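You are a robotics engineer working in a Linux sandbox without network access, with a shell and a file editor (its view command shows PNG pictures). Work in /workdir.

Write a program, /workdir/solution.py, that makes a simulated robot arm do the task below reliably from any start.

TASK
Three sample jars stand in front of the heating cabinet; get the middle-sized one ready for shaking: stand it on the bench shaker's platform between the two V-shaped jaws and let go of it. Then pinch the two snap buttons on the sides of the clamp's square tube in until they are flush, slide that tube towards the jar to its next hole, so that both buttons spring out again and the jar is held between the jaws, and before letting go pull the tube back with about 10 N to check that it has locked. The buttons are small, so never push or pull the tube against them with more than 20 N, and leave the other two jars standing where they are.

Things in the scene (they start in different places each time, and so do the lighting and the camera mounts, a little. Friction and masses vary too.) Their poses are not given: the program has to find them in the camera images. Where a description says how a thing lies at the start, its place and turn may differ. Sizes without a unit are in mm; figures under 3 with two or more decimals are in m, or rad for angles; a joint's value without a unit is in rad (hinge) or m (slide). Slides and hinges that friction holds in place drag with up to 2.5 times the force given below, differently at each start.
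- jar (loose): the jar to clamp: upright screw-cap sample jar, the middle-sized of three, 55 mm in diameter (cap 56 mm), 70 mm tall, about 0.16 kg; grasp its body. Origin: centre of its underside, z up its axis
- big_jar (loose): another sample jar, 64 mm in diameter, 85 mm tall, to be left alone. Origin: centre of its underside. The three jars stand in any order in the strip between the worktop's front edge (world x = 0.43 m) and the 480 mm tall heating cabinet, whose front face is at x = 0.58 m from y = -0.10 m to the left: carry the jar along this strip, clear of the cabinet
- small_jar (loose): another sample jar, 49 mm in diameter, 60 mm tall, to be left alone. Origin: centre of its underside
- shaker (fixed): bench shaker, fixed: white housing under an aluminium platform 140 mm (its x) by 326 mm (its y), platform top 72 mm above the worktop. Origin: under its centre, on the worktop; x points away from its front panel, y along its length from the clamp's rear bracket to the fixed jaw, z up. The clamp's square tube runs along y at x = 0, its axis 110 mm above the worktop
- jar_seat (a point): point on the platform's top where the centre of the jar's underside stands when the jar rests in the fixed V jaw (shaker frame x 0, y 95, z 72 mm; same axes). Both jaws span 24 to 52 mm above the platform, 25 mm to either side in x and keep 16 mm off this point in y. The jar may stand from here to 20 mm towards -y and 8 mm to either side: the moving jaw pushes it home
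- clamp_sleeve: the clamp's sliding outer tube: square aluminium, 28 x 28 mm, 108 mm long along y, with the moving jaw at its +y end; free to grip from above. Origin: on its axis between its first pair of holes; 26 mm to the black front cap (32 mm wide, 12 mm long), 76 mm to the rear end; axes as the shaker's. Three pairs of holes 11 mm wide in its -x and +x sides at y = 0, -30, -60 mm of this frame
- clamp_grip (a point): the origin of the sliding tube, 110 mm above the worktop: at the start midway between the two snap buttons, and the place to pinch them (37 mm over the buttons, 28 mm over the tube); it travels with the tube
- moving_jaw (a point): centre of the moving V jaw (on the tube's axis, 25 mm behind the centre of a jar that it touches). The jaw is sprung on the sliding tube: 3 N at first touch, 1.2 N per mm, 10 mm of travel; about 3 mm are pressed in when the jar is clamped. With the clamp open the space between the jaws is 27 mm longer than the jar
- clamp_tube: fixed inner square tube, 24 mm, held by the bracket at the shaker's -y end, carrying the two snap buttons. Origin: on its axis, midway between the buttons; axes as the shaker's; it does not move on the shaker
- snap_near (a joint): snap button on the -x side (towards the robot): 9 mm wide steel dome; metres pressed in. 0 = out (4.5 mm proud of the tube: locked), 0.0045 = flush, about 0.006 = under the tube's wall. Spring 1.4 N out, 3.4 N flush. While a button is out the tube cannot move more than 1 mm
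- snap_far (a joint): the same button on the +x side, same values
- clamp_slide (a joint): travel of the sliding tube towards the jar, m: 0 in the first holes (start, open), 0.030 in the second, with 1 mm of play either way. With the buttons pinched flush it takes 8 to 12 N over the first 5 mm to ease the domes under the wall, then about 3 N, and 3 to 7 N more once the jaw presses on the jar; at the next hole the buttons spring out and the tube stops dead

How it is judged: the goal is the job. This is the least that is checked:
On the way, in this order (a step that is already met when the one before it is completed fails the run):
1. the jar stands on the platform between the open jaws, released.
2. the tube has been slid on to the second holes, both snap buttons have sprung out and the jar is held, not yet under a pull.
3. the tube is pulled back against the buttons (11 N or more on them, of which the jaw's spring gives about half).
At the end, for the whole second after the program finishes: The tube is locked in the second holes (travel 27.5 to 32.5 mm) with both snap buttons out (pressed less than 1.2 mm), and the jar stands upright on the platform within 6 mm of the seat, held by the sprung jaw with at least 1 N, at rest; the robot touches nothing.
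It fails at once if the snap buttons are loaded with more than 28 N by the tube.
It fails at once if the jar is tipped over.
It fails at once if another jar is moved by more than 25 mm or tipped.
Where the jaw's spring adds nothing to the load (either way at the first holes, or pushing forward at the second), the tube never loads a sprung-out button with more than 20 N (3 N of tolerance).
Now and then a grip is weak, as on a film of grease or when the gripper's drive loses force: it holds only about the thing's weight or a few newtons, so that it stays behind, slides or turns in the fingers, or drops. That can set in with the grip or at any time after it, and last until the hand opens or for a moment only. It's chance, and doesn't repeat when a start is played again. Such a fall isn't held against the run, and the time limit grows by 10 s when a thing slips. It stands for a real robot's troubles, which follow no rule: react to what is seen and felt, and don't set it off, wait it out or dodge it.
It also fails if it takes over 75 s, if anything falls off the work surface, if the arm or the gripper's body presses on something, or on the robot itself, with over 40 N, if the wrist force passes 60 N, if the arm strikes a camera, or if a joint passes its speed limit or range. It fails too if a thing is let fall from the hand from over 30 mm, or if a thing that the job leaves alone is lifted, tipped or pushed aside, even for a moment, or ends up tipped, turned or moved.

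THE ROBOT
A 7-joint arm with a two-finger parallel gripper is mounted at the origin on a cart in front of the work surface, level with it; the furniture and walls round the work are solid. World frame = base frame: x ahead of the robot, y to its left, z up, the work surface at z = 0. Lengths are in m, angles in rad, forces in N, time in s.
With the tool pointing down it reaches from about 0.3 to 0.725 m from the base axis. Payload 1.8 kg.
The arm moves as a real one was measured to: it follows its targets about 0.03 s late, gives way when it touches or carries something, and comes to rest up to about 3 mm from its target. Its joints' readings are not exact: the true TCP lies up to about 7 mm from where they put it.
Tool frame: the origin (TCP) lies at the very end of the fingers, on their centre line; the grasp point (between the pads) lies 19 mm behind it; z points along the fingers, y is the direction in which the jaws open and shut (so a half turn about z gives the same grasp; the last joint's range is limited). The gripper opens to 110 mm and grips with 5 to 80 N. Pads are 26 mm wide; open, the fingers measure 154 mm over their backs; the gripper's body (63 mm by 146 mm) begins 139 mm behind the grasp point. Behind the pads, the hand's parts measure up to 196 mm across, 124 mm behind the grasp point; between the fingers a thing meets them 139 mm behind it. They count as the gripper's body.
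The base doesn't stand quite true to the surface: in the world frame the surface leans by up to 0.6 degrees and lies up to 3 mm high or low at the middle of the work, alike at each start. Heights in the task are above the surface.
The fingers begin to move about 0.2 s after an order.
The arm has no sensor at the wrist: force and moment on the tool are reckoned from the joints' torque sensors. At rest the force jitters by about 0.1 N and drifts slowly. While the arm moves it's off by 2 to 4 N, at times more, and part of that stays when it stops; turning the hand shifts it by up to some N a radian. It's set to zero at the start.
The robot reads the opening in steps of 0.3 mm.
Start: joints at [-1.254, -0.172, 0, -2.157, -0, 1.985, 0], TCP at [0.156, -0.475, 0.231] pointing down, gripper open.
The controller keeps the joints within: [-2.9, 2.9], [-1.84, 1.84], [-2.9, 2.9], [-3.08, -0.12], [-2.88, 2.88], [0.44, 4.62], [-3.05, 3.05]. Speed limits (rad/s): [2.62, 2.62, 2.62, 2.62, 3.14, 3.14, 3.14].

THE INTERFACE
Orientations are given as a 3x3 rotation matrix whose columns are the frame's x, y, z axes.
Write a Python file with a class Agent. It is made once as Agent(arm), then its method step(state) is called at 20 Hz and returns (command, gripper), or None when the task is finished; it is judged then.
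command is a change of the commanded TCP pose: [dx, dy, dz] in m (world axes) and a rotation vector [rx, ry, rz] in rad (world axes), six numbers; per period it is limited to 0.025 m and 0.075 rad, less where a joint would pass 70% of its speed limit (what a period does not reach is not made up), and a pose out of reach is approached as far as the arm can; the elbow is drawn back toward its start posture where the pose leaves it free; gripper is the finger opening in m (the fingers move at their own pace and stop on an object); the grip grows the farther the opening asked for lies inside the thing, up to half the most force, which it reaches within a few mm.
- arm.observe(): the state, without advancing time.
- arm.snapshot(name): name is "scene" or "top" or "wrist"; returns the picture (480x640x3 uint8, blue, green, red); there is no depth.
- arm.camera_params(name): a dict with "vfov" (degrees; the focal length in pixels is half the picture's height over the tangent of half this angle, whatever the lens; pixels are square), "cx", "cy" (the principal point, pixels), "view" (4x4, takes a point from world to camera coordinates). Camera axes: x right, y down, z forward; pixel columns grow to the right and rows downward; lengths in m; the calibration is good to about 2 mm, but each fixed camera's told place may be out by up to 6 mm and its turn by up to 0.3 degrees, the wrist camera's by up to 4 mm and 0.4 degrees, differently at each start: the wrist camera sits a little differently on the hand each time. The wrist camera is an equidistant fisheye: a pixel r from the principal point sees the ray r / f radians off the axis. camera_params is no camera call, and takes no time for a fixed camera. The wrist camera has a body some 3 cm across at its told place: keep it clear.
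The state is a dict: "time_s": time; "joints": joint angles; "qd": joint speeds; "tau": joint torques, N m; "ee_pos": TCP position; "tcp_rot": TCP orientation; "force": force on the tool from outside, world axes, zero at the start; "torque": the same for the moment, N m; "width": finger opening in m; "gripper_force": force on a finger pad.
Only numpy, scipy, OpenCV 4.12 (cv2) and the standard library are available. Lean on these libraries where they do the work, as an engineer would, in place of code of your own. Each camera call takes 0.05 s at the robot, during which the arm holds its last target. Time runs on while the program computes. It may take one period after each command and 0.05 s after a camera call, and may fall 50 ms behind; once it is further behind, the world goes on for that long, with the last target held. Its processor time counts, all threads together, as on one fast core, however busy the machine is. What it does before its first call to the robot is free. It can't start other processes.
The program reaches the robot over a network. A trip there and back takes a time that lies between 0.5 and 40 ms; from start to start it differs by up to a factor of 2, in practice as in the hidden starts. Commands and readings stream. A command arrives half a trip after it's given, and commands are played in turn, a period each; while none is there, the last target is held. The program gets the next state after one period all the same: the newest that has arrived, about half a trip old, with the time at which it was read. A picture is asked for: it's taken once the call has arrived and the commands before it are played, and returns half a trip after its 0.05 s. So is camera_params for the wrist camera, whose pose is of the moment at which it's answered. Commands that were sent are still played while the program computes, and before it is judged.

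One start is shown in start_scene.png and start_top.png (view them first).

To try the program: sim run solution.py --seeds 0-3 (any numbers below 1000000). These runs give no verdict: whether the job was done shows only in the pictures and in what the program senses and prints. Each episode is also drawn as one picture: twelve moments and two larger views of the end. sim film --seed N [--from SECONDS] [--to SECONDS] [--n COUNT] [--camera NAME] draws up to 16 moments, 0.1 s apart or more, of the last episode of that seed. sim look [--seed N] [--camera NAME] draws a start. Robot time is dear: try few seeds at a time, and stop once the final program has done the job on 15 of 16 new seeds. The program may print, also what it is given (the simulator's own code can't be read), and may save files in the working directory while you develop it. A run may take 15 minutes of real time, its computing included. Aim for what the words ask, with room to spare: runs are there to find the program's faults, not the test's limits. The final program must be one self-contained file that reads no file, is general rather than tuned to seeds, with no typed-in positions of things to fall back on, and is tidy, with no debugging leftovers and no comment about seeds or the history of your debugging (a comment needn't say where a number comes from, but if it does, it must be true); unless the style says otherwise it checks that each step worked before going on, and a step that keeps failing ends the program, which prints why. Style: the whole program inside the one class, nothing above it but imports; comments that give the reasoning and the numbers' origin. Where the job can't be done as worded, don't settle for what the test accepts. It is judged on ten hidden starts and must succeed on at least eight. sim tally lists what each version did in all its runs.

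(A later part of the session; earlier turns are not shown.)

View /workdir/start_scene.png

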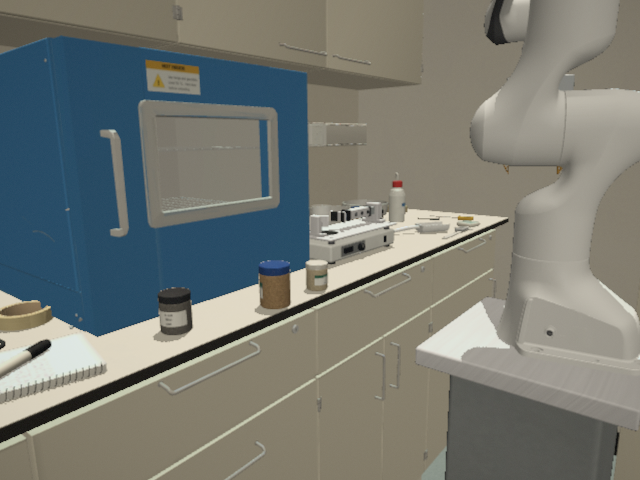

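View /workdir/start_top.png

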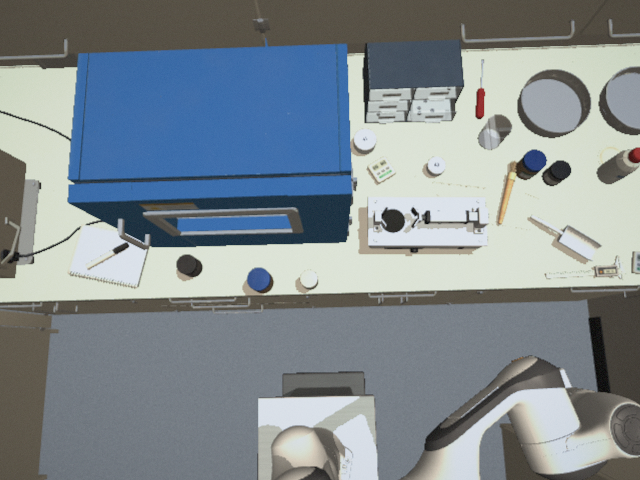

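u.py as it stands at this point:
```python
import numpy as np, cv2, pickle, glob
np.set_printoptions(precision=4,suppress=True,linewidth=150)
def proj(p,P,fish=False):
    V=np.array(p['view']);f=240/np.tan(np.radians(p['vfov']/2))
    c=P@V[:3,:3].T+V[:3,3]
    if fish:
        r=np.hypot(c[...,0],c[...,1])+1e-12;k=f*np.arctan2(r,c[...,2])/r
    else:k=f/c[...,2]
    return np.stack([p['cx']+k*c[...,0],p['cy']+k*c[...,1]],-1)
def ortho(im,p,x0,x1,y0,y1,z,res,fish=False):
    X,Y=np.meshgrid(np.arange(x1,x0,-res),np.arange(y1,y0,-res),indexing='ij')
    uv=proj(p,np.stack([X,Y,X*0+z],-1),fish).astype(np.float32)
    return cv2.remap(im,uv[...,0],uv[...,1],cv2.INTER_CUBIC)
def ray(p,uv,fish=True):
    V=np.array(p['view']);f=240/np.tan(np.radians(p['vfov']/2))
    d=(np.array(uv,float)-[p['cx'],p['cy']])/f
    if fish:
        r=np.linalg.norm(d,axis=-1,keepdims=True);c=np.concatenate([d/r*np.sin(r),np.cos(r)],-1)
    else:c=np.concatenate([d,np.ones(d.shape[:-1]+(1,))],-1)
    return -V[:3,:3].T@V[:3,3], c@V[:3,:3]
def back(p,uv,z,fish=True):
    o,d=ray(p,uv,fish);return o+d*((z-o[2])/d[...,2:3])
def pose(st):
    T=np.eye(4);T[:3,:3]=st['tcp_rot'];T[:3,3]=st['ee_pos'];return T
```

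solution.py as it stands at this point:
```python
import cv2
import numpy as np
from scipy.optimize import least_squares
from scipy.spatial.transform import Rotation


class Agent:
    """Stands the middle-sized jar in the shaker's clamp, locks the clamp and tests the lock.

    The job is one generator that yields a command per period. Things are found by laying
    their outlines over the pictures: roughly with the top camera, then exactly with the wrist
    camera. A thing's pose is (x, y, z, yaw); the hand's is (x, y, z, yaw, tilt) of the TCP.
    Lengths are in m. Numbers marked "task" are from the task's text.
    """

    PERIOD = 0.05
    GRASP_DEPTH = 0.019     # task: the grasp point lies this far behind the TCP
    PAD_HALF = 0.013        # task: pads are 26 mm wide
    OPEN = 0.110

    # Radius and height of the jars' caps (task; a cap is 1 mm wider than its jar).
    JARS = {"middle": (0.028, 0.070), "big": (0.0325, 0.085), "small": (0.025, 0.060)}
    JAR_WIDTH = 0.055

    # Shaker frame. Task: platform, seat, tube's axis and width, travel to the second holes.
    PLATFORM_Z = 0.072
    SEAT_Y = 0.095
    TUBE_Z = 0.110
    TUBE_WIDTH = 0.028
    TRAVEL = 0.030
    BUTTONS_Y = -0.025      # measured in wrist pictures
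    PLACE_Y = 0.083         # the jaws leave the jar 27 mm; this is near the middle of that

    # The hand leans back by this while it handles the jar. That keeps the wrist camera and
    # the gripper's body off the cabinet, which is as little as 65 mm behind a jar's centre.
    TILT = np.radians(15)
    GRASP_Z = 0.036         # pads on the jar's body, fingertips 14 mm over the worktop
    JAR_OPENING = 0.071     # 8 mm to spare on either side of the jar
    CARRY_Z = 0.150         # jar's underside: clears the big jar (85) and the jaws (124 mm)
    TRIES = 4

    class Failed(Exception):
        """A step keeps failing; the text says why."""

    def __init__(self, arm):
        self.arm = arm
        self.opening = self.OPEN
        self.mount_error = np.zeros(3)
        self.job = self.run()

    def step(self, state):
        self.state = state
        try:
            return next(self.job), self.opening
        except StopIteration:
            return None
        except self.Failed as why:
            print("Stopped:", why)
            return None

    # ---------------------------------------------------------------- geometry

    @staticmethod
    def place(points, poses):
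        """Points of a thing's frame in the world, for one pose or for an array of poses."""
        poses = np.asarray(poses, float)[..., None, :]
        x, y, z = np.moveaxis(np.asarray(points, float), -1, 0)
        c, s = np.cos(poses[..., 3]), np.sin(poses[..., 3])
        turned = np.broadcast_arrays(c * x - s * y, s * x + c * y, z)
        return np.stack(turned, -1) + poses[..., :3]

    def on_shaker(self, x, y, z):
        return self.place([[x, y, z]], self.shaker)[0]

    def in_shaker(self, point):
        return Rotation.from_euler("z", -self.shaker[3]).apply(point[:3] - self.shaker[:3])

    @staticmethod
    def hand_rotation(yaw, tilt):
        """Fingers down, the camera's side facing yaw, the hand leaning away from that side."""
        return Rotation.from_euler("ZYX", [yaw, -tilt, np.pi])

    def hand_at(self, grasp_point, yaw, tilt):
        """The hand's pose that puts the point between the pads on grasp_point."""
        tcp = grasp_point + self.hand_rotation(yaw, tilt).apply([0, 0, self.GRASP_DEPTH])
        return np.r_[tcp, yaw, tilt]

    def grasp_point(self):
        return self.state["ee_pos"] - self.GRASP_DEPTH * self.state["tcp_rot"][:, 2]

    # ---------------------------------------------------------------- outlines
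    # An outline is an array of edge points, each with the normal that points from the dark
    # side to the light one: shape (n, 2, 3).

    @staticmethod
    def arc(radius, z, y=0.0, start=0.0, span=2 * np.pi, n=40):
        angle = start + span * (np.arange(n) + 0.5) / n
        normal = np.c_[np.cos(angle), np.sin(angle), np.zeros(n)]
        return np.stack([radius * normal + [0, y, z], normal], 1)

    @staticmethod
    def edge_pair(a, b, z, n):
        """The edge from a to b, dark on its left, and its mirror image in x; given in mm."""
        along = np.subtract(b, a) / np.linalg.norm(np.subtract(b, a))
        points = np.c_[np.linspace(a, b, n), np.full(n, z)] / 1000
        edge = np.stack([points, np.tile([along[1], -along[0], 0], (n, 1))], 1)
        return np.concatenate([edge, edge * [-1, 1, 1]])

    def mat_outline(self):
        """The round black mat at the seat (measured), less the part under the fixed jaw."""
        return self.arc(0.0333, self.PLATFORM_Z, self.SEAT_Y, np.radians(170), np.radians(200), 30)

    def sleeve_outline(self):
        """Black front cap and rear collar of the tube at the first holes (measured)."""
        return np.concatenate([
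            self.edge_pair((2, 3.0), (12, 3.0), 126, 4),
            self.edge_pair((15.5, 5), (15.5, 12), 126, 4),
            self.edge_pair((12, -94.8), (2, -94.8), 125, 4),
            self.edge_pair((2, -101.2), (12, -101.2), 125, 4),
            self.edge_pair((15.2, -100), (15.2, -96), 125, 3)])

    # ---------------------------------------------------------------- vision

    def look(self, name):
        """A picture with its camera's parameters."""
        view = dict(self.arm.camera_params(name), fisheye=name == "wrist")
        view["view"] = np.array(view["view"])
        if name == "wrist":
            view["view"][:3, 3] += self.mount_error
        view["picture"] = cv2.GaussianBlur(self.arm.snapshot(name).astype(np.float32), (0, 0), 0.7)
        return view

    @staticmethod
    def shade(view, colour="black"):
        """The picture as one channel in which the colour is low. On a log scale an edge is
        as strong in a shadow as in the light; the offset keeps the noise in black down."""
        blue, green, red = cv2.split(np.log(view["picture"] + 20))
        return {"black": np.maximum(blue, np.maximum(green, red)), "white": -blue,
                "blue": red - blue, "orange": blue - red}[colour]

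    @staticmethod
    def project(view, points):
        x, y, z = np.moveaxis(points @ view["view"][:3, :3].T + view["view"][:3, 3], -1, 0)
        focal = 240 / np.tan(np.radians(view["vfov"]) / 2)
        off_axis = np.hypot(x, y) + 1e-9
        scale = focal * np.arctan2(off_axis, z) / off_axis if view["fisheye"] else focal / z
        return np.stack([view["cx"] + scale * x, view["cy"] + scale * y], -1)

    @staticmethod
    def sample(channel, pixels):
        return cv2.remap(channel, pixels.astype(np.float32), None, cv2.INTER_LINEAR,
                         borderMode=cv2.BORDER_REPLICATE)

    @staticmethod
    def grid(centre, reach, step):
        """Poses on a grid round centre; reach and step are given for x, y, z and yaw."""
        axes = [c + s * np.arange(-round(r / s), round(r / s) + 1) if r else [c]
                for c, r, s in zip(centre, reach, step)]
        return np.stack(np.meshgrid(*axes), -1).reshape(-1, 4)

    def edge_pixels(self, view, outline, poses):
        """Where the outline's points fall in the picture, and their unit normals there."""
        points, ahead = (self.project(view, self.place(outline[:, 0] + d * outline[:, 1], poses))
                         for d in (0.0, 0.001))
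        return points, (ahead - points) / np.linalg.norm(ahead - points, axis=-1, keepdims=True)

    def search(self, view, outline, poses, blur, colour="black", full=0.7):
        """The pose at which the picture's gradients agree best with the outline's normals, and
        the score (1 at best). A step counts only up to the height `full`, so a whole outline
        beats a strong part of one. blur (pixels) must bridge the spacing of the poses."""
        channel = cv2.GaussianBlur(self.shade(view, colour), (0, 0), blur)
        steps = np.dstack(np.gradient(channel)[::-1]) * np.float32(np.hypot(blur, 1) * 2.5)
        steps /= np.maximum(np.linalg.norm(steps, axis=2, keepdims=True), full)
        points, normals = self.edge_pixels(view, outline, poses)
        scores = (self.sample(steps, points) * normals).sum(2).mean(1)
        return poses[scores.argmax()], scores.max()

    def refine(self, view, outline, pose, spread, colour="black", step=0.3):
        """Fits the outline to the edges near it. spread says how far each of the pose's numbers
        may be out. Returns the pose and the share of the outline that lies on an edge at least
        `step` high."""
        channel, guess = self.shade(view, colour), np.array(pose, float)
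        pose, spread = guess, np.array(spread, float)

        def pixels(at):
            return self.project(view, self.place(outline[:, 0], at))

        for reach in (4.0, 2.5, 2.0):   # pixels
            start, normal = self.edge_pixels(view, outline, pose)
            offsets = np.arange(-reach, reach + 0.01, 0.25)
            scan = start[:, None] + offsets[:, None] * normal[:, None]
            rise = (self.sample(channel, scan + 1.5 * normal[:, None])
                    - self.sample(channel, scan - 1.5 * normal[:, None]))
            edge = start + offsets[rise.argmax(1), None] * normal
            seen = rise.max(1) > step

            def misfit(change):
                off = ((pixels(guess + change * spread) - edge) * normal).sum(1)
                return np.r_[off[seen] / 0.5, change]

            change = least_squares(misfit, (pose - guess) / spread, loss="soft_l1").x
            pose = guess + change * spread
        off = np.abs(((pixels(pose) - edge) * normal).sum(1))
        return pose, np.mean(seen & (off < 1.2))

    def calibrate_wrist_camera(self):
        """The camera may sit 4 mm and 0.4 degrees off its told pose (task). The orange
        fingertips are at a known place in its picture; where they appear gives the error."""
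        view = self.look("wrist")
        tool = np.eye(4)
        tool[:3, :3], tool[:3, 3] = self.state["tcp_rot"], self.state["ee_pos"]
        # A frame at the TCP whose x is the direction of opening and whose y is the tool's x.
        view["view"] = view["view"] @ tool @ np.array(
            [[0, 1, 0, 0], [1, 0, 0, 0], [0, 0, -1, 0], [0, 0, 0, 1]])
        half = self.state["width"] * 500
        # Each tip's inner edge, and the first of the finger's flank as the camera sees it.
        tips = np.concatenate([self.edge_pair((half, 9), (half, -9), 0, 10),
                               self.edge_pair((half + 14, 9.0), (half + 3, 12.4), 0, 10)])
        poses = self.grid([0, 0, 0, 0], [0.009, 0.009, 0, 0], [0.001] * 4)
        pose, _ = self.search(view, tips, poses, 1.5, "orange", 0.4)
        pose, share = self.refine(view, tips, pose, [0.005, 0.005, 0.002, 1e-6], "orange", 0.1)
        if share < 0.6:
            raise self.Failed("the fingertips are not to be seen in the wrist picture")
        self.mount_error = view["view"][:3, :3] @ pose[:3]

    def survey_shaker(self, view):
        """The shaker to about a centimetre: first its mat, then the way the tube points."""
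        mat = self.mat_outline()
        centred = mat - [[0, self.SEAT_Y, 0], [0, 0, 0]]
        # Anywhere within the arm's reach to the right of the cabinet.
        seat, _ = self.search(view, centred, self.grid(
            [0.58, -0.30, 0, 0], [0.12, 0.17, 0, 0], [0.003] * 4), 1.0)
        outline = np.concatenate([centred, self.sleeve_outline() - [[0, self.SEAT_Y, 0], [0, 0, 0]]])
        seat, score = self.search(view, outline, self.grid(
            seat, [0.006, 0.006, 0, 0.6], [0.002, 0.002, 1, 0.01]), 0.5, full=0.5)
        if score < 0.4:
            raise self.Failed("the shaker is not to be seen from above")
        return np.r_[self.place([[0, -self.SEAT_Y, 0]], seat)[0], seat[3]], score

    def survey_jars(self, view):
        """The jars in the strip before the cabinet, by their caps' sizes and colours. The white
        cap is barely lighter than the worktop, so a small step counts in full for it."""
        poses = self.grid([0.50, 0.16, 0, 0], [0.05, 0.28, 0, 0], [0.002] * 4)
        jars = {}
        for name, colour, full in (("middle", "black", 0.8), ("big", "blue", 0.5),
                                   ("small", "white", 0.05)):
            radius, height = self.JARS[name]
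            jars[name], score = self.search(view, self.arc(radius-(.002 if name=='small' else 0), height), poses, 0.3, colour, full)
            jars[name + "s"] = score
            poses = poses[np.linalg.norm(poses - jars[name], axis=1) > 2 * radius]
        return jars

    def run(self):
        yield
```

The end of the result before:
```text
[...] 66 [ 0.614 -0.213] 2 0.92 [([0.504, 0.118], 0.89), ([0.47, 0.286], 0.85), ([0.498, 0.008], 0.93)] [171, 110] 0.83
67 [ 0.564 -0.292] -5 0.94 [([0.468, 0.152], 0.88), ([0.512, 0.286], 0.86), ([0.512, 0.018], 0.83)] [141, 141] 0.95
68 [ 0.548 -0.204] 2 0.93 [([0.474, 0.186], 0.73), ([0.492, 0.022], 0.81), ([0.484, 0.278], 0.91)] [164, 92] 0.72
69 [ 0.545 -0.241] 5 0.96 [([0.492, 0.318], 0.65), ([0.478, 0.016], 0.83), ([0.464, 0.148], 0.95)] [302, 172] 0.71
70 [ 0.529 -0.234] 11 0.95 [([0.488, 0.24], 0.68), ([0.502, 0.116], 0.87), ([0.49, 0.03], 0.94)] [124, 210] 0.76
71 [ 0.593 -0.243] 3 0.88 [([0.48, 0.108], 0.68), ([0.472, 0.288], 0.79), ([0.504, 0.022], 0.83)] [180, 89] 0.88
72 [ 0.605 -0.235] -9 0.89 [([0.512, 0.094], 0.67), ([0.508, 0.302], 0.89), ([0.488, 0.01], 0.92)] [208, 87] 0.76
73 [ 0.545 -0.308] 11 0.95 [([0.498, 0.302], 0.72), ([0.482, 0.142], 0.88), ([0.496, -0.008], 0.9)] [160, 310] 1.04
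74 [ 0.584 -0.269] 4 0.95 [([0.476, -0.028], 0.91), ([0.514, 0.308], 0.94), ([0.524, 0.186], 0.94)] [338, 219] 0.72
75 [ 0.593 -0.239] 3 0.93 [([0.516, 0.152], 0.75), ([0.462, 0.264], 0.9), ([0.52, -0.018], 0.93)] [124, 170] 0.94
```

```bash
cd /workdir; python3 - <<'E'
s=open('solution.py').read()
a=s.index('    def survey_shaker(')
s=s[:a]+'''    def survey_shaker(self, view):
        """The shaker to about a centimetre: first its mat, then the way the tube points."""
        to_seat = [[0, self.SEAT_Y, 0], [0, 0, 0]]
        mat = self.mat_outline() - to_seat
        # The mat is looked for within the arm's reach to the right of the cabinet.
        seat, _ = self.search(view, mat, self.grid(
            [0.58, -0.28, 0, 0], [0.12, 0.15, 0, 0], [0.003] * 4), 1.0)
        outline = np.concatenate([mat, self.sleeve_outline() - to_seat])
        seat, score = self.search(view, outline, self.grid(
            seat, [0.006, 0.006, 0, 0.6], [0.002, 0.002, 1, 0.01]), 0.5, full=0.5)
        if score < 0.5:
            raise self.Failed("the shaker is not to be seen from above")
        return np.r_[self.place([[0, -self.SEAT_Y, 0]], seat)[0], seat[3]]

    def rim(self, view, jar):
        """The part of the black cap's rim that is not seen against the jar's dark body."""
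        rim = self.arc(*self.JARS["middle"], n=60)
        camera = np.linalg.inv(view["view"])[:3, 3]
        return rim[((camera - jar[:3] - rim[:, 0]) * rim[:, 1]).sum(1) < 0]

    def survey_jars(self, view):
        """The jars in the strip before the cabinet, by their caps' sizes and colours."""
        poses = self.grid([0.50, 0.15, 0, 0], [0.06, 0.28, 0, 0], [0.002] * 4)
        jars = {}
        # The white cap is barely lighter than the worktop: what shows is the faint shading
        # 2 mm inside its rim.
        for name, colour, full, inset in (("middle", "black", 0.7, 0), ("big", "blue", 0.5, 0),
                                          ("small", "white", 0.05, 0.002)):
            radius, height = self.JARS[name]
            outline = self.arc(radius - inset, height, n=32)
            jars[name], score = self.search(view, outline, poses, 0.3, colour, full)
            if score < 0.45:
                raise self.Failed(f"the {name} jar is not to be seen standing in the strip")
            poses = poses[np.linalg.norm(poses - jars[name], axis=1) > 2 * radius]
        near = self.grid(jars["middle"], [0.016, 0.016, 0, 0], [0.001] * 4)
        jars["middle"], _ = self.search(view, self.rim(view, jars["middle"]), near, 0.3)
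        return jars

    def see_jar(self, view, guess, reach, height_reach):
        """The upright middle jar near guess in a wrist picture, or None. The cap's apparent
        size gives its height, so a cap of another size does not pass."""
        poses = self.grid(guess, [reach, reach, height_reach, 0], [0.002, 0.002, 0.006, 1])
        jar, _ = self.search(view, self.rim(view, guess), poses, 2.0)
        jar, share = self.refine(view, self.rim(view, jar), jar,
                                 [0.005, 0.005, max(height_reach, 0.0005), 1e-6])
        return jar if share > 0.55 else None

    def see_shaker(self):
        view = self.look("wrist")
        outline = np.concatenate([self.mat_outline(), self.sleeve_outline()])
        poses = self.grid(self.shaker, [0.022, 0.022, 0, 0.05], [0.002, 0.002, 1, 0.0125])
        pose, _ = self.search(view, outline, poses, 2.5)
        pose, share = self.refine(view, outline, pose, [0.005, 0.005, 0.008, 0.03])
        if share < 0.65:
            raise self.Failed("the clamp is not to be seen in the wrist picture")
        return pose

    def see_travel(self, view):
        """How far the tube has been slid, from the place of its cap and collar."""
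        outline = self.sleeve_outline()
        slid = [np.r_[self.on_shaker(x, y, 0), self.shaker[3]]
                for x in np.arange(-0.004, 0.0041, 0.001) for y in np.arange(-0.005, 0.04, 0.001)]
        pose, _ = self.search(view, outline, np.array(slid), 1.5)
        pose, share = self.refine(view, outline, pose, [0.003, 0.003, 0.001, 0.002])
        if share < 0.6:
            raise self.Failed("the clamp's tube is not to be seen in the wrist picture")
        return self.in_shaker(pose)[1]

    # ---------------------------------------------------------------- motion

    def command(self, pose):
        """The command that takes the hand's target to pose."""
        turn = self.hand_rotation(*pose[3:]) * self.hand_rotation(*self.hand[3:]).inv()
        change = np.r_[pose[:3] - self.hand[:3], turn.as_rotvec()]
        self.hand = pose
        return change

    def shift(self, by):
        return self.command(self.hand + np.r_[by, 0, 0])

    def wait(self, seconds):
        """Holds still; returns the mean force meanwhile."""
        forces = []
        for _ in range(round(seconds / self.PERIOD)):
            yield np.zeros(6)
            forces.append(self.state["force"])
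        return np.mean(forces, 0)

    def move(self, pose, speed=0.35, stop=lambda: False):
        """Minimum-jerk move with the given top speed; returns False if stop() ended it early.
        The arm rings at about 2 Hz, so no move is shorter than 0.9 s."""
        start, way = self.hand, pose - self.hand
        seconds = max(0.9, 1.875 * np.linalg.norm(way[:3]) / speed,
                      1.875 * np.linalg.norm(way[3:]) / 1.35)
        for t in np.linspace(0, 1, int(seconds / self.PERIOD) + 1)[1:]:
            if stop():
                return False
            yield self.command(start + way * t ** 3 * (10 - 15 * t + 6 * t * t))
        return True

    def settle(self):
        """Lets the arm come to rest, and makes up what it then lacks of its target."""
        yield from self.wait(0.25)
        lack = self.hand[:3] - self.state["ee_pos"]
        turn = self.hand_rotation(*self.hand[3:]) * Rotation.from_matrix(self.state["tcp_rot"]).inv()
        if np.linalg.norm(lack) > 0.001 or turn.magnitude() > 0.01:
            for _ in range(5):
                yield np.r_[lack, turn.as_rotvec()] / 5
            yield from self.wait(0.25)

    def rise(self, z):
        yield from self.move(np.r_[self.hand[:2], max(z, self.hand[2]), self.hand[3:]])

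    def lower(self, pose, what):
        """Goes down to pose, unless the hand lands on something on the way."""
        start, free = self.hand, self.state["force"][2]
        # 9 N is well over the 2 to 4 N by which the reading is off in motion (task).
        if (yield from self.move(pose, 0.12, lambda: self.state["force"][2] - free > 9)):
            return True
        print(f"The hand met something on the way down to {what}.")
        yield from self.move(start)
        return False

    def set_fingers(self, opening):
        """Orders an opening and waits until the fingers have stopped."""
        self.opening = opening
        yield from self.wait(0.3)
        widths = [self.state["width"]]
        while len(widths) < 40 and (len(widths) < 4 or np.ptp(widths[-4:]) > 0.0004):
            yield np.zeros(6)
            widths.append(self.state["width"])

    # ---------------------------------------------------------------- the jar

    def grasp_yaw(self, jars):
        """The turn of the hand that keeps it clear of the other jars and of the cabinet."""
        # Corners of the fingers' backs in the tool frame: 22 mm thick at the pads and 43 mm
        # at their roots, 143 mm behind the TCP; then the gripper's body (task).
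        behind = np.linspace(0, 0.143, 15)
        backs = self.JAR_OPENING / 2 + np.interp(behind, [0.038, 0.143], [0.022, 0.043])
        corners = [[x, side * y, -z] for x in (-self.PAD_HALF, 0, self.PAD_HALF)
                   for side in (-1, 1) for y, z in zip(backs, behind)]
        corners += [[0.0315, side * 0.073, -0.158] for side in (-1, 1)]

        def merit(yaw):
            tcp = self.hand_at(jars["middle"][:3] + [0, 0, self.GRASP_Z], yaw, self.TILT)[:3]
            points = tcp + self.hand_rotation(yaw, self.TILT).apply(corners)
            gaps = [0.57 - points[:, 0].max()]      # the cabinet's window frame
            for name in ("big", "small"):
                radius, height = self.JARS[name]
                low = points[points[:, 2] < height + 0.005, :2]
                gaps.append(np.linalg.norm(low - jars[name][:2], axis=1).min() - radius)
            return min(*gaps, 0.018) - 0.002 * abs(yaw)

        return max(np.radians(np.arange(-55, 56, 5)), key=merit)

    def holding(self):
        return abs(self.state["width"] - self.JAR_WIDTH) < 0.004

    def jar_in_hand(self):
        """Where the held jar's underside is from the grasp point, or None if it is not seen."""
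        view = self.look("wrist")
        grasp = self.grasp_point()
        jar = self.see_jar(view, np.r_[grasp - [0, 0, self.GRASP_Z], 0], 0.012, 0.018)
        return None if jar is None or not self.holding() else jar[:3] - grasp

    def pick_jar(self, jar, yaw):
        """Grasps the jar and lifts it clear; returns whether it came along."""
        self.opening = self.JAR_OPENING
        # From here the fingertips clear the big jar and the camera looks straight down on the cap.
        yield from self.move(self.hand_at(jar[:3] + [0, 0, 0.135], yaw, self.TILT))
        yield from self.settle()
        jar = self.see_jar(self.look("wrist"), jar, 0.022, 0.006)
        if jar is None:
            print("The jar is not under the hand.")
            return False
        grasp = self.hand_at(jar[:3] + [0, 0, self.GRASP_Z], yaw, self.TILT)
        yield from self.move(grasp + [0, 0, 0.075, 0, 0])
        yield from self.settle()
        if not (yield from self.lower(grasp, "the jar")):
            return False
        yield from self.settle()
        yield from self.set_fingers(self.JAR_WIDTH - 0.012)
        self.jar_in_hand()
        yield from self.move(grasp + [0, 0, 0.012, 0, 0])
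        self.jar_in_hand()
        return True

    def carry_jar(self):
        height = self.CARRY_Z + self.GRASP_Z
        yaw = self.shaker[3] + np.pi / 2
        over = self.hand_at(self.on_shaker(0, self.PLACE_Y, height), yaw, self.TILT)
        yield from self.rise(over[2])
        self.jar_in_hand()
        yield from self.move(np.r_[0.49, -0.15, over[2], np.radians(30), self.TILT], 0.3)
        yield from self.move(over, 0.25)
        yield from self.settle()
        held = self.jar_in_hand()
        down = self.hand_at(self.on_shaker(0, self.PLACE_Y, self.PLATFORM_Z) - held, yaw, self.TILT)
        yield from self.move(np.r_[down[:2], over[2:]])
        yield from self.lower(down + [0, 0, 0.009, 0, 0], "the platform")
        forces = []
        while self.hand[2] > down[2] - 0.008:
            yield self.shift([0, 0, -0.0005])
            forces.append(self.state["force"][2])
            if len(forces) > 6 and np.mean(forces[-2:]) - np.mean(forces[2:6]) > 4:
                break
        print("touch", (self.state["ee_pos"] - down[:3]) * 1000, (self.hand - down)[2] * 1000)
        self.jar_in_hand()
        yield from self.set_fingers(self.JAR_OPENING + 0.01)
        yield from self.rise(0.17)

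    def view_clamp(self, x=0.0):
        """Brings the upright hand's camera over the clamp, x off its axis. The camera sits
        21 mm to the side of the TCP; the fingertips clear the jar by 30 mm."""
        tcp = self.on_shaker(x + 0.021, 0.0, 0.172)
        yield from self.move(np.r_[tcp, self.shaker[3] + np.pi / 2, 0])
        yield from self.wait(0.3)

    def run(self):
        rotation = self.state["tcp_rot"]
        self.hand = np.r_[self.state["ee_pos"], np.arctan2(rotation[1, 0], rotation[0, 0]), 0]
        self.calibrate_wrist_camera()
        top = self.look("top")
        self.shaker, jars = self.survey_shaker(top), self.survey_jars(top)
        yield from self.view_clamp()
        self.shaker = self.see_shaker()
        yaw = self.grasp_yaw(jars)
        print(self.shaker, jars, yaw)
        yield from self.move(np.r_[0.47, -0.17, 0.175, (yaw + 0.5) / 2, self.TILT])
        yield from self.pick_jar(jars["middle"], yaw)
        yield from self.carry_jar()
        self.opening = self.OPEN
        yield from self.view_clamp(-0.045)
        print(self.in_shaker(self.see_jar(self.look("wrist"), np.r_[self.on_shaker(0, self.PLACE_Y, self.PLATFORM_Z), 0], 0.02, 0)))
        yield from self.view_clamp()
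        travel = self.see_travel(self.look("wrist"))
        self.opening = 0.058
        grip = self.hand_at(self.on_shaker(0, self.BUTTONS_Y + travel, self.TUBE_Z + 0.002), self.shaker[3] + np.pi / 2, 0)
        yield from self.move(grip + [0, 0, 0.05, 0, 0])
        yield from self.settle()
        yield from self.lower(grip, "the tube")
        yield from self.settle()
        along = self.on_shaker(0, 1, 0) - self.shaker[:3]
        self.mark = "free"
        for d, n in ((-1, 10), (1, 20), (0, 6), (-1, 20), (0, 6), (1, 10)):
            for _ in range(n):
                yield self.shift(along * d * 0.0004)
        zero = yield from self.wait(0.3)
        self.mark = "pinch"
        yield from self.set_fingers(0.016)
        self.look("wrist")
        self.mark = "push"
        start = self.state["ee_pos"]
        for _ in range(140):
            yield self.shift(along * 0.0004)
            if (zero - self.state["force"]) @ along > 17:
                break
        self.mark = "hold"
        yield from self.wait(0.5)
        self.look("wrist")
        self.mark = "pull"
        for _ in range(80):
            yield self.shift(-along * 0.0003)
            if (self.state["force"] - zero) @ along > 10:
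                break
        self.mark = "hold"
        yield from self.wait(1.0)
        self.look("wrist")
        self.mark = "relax"
        for _ in range(40):
            yield self.shift(along * 0.0003)
            if (self.state["force"] - zero) @ along < 1:
                break
        self.mark = "open"
        yield from self.set_fingers(0.06)
        yield from self.wait(0.3)
        self.mark = ""
        yield from self.rise(0.17)
        self.opening = self.OPEN
        yield from self.view_clamp()
        print(self.see_travel(self.look("wrist")))
'''
s=s.replace('half = self.state["width"] * 500','half = self.state["width"] * 500 + 0.5')
open('solution.py','w').write(s)
E
cat > wrap.py <<'E'

import pickle, time, traceback, inspect
Base = Agent
class Agent(Base):
    def __init__(s, arm):
        np.set_printoptions(precision=4, suppress=True, linewidth=170)
        super().__init__(arm); s.log=[]; s.views=[]; s.mark=''; s.name='d/run_%d.pkl'%(time.time()*1000)
    def where(s):
        g=s.job; n=[]
        while g is not None and hasattr(g,'gi_code'):
            n.append(g.gi_code.co_name); g=g.gi_yieldfrom
        return '/'.join(n[1:])
    def step(s, st):
        try: r=super().step(st)
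        except Exception: print(traceback.format_exc()); r=None
        s.log.append((st,s.hand.copy(),s.opening,s.where()+':'+s.mark))
        if r is None:
            pickle.dump(dict(log=s.log,views=s.views,shaker=getattr(s,'shaker',None)),open(s.name,'wb')); print('saved',s.name,'t=%.1f'%st['time_s'])
        return r
    def look(s,name):
        v=super().look(name); d=dict(v,picture=v['picture'].astype(np.uint8),t=s.state['time_s'],fits=[],st=s.state); s.views.append(d); return v
    def refine(s,view,outline,pose,*a,**k):
        r=super().refine(view,outline,pose,*a,**k)
        s.views[-1]['fits'].append((s.project(view,s.place(outline[:,0],r[0])),r[1]))
        return r
    def see_jar(s,view,g,*a):
        r=super().see_jar(view,g,*a); print('  %.1f jar'%s.state['time_s'],None if r is None else ((r-g)[:3]*1000).round(1),'share %.2f'%s.views[-1]['fits'][-1][1]); return r
    def see_shaker(s):
        r=super().see_shaker(); print('  shaker',r,((r-s.shaker)*1000).round(1),'share %.2f'%s.views[-1]['fits'][-1][1],'mount',(s.mount_error*1000).round(1)); return r
    def see_travel(s,v):
        r=super().see_travel(v); print('  %.1f travel %.1f share %.2f'%(s.state['time_s'],r*1000,s.views[-1]['fits'][-1][1])); return r
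E
cat > show.py <<'E'
from u import *
import sys
def load(k):
    return pickle.load(open(k if 'pkl' in k else sorted(glob.glob('d/run_*'))[int(k)],'rb'))
if __name__=='__main__':
    r=load(sys.argv[2])
    if sys.argv[1]=='v':
        ims=[]
        for v in r['views']:
            im=(255*(v['picture']/255.)**0.75).astype(np.uint8)
            for P,sh in v['fits']:
                for q in P: cv2.circle(im,(int(round(q[0])),int(round(q[1]))),1,(0,0,255),-1)
            im=im[20:430,130:530].copy();cv2.putText(im,'%.1f'%v['t'],(5,20),0,.7,(0,255,0),2);ims.append(im)
        while len(ims)%5: ims.append(ims[0]*0)
        cv2.imwrite('m.png',np.vstack([np.hstack(ims[i:i+5]) for i in range(0,len(ims),5)]))
    else:
        from scipy.spatial.transform import Rotation as Ro
        R=Ro.from_euler('z',-r['shaker'][3]);t0,t1=map(float,sys.argv[3:5]);k=int(sys.argv[5]) if len(sys.argv)>5 else 1
        for st,h,o,w in r['log'][::k]:
            if t0<=st['time_s']<=t1:
                f=lambda a:' '.join('%6.1f'%x for x in a)
                print('%.2f'%st['time_s'],'p',f(R.apply(st['ee_pos']-r['shaker'][:3])*1000),' c',f(R.apply(h[:3]-r['shaker'][:3])*1000),' F',f(R.apply(st['force'])),' w %.1f g %.1f'%(st['width']*1000,st['gripper_force']),w)
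E
cat > dev.sh <<'E'
cat solution.py wrap.py > dev.py; sim run dev.py --seeds $1
E
bash dev.sh 0; python3 show.py v -1
```

View /workdir/m.png

```text
seed 0: ran (50.66 s, 0.75 s of it while the program computed)
  peaks (forces smoothed over 0.04 s; joint_speed as a share of its limit): {'wrist_N': 17.41, 'joint_speed': 0.55}
  printed:
      shaker [ 0.5478 -0.4115  0.0004 -0.1958] [-0.4 -5.6  0.4 14.2] share 1.00 mount [ 0.2  4.1 -0.2]
    [ 0.5478 -0.4115  0.0004 -0.1958] {'middle': array([0.498, 0.17 , 0.   , 0.   ]), 'big': array([ 0.5  , -0.026,  0.   ,  0.   ]), 'small': array([0.486, 0.298, 0.   , 0.   ])} 0.0
      9.1 jar [ 0.9 -1.7 -9. ] share 1.00
      12.4 jar [-1.9 -0.6  3.8] share 0.92
      13.4 jar [-2.  -0.7  1.4] share 0.83
      14.4 jar [-2.1 -0.6  1.2] share 0.78
      18.6 jar [ 0.3 -2.1  0.4] share 0.73
    touch [-0.254   0.3318 -4.0941] -8.000000000000021
      22.4 jar [ 0.2 -2.   0.8] share 0.57
      25.1 jar [-2.1  2.5 -0.5] share 0.63
    [-0.0025  0.085   0.0715]
      26.4 travel -0.3 share 1.00
      49.2 travel 28.5 share 0.95
    0.028479225118765963
    saved d/run_1799223098807.pkl t=49.2
seed 0 drawn, picture: /workdir/pics/film_4_0.png
1 run
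```

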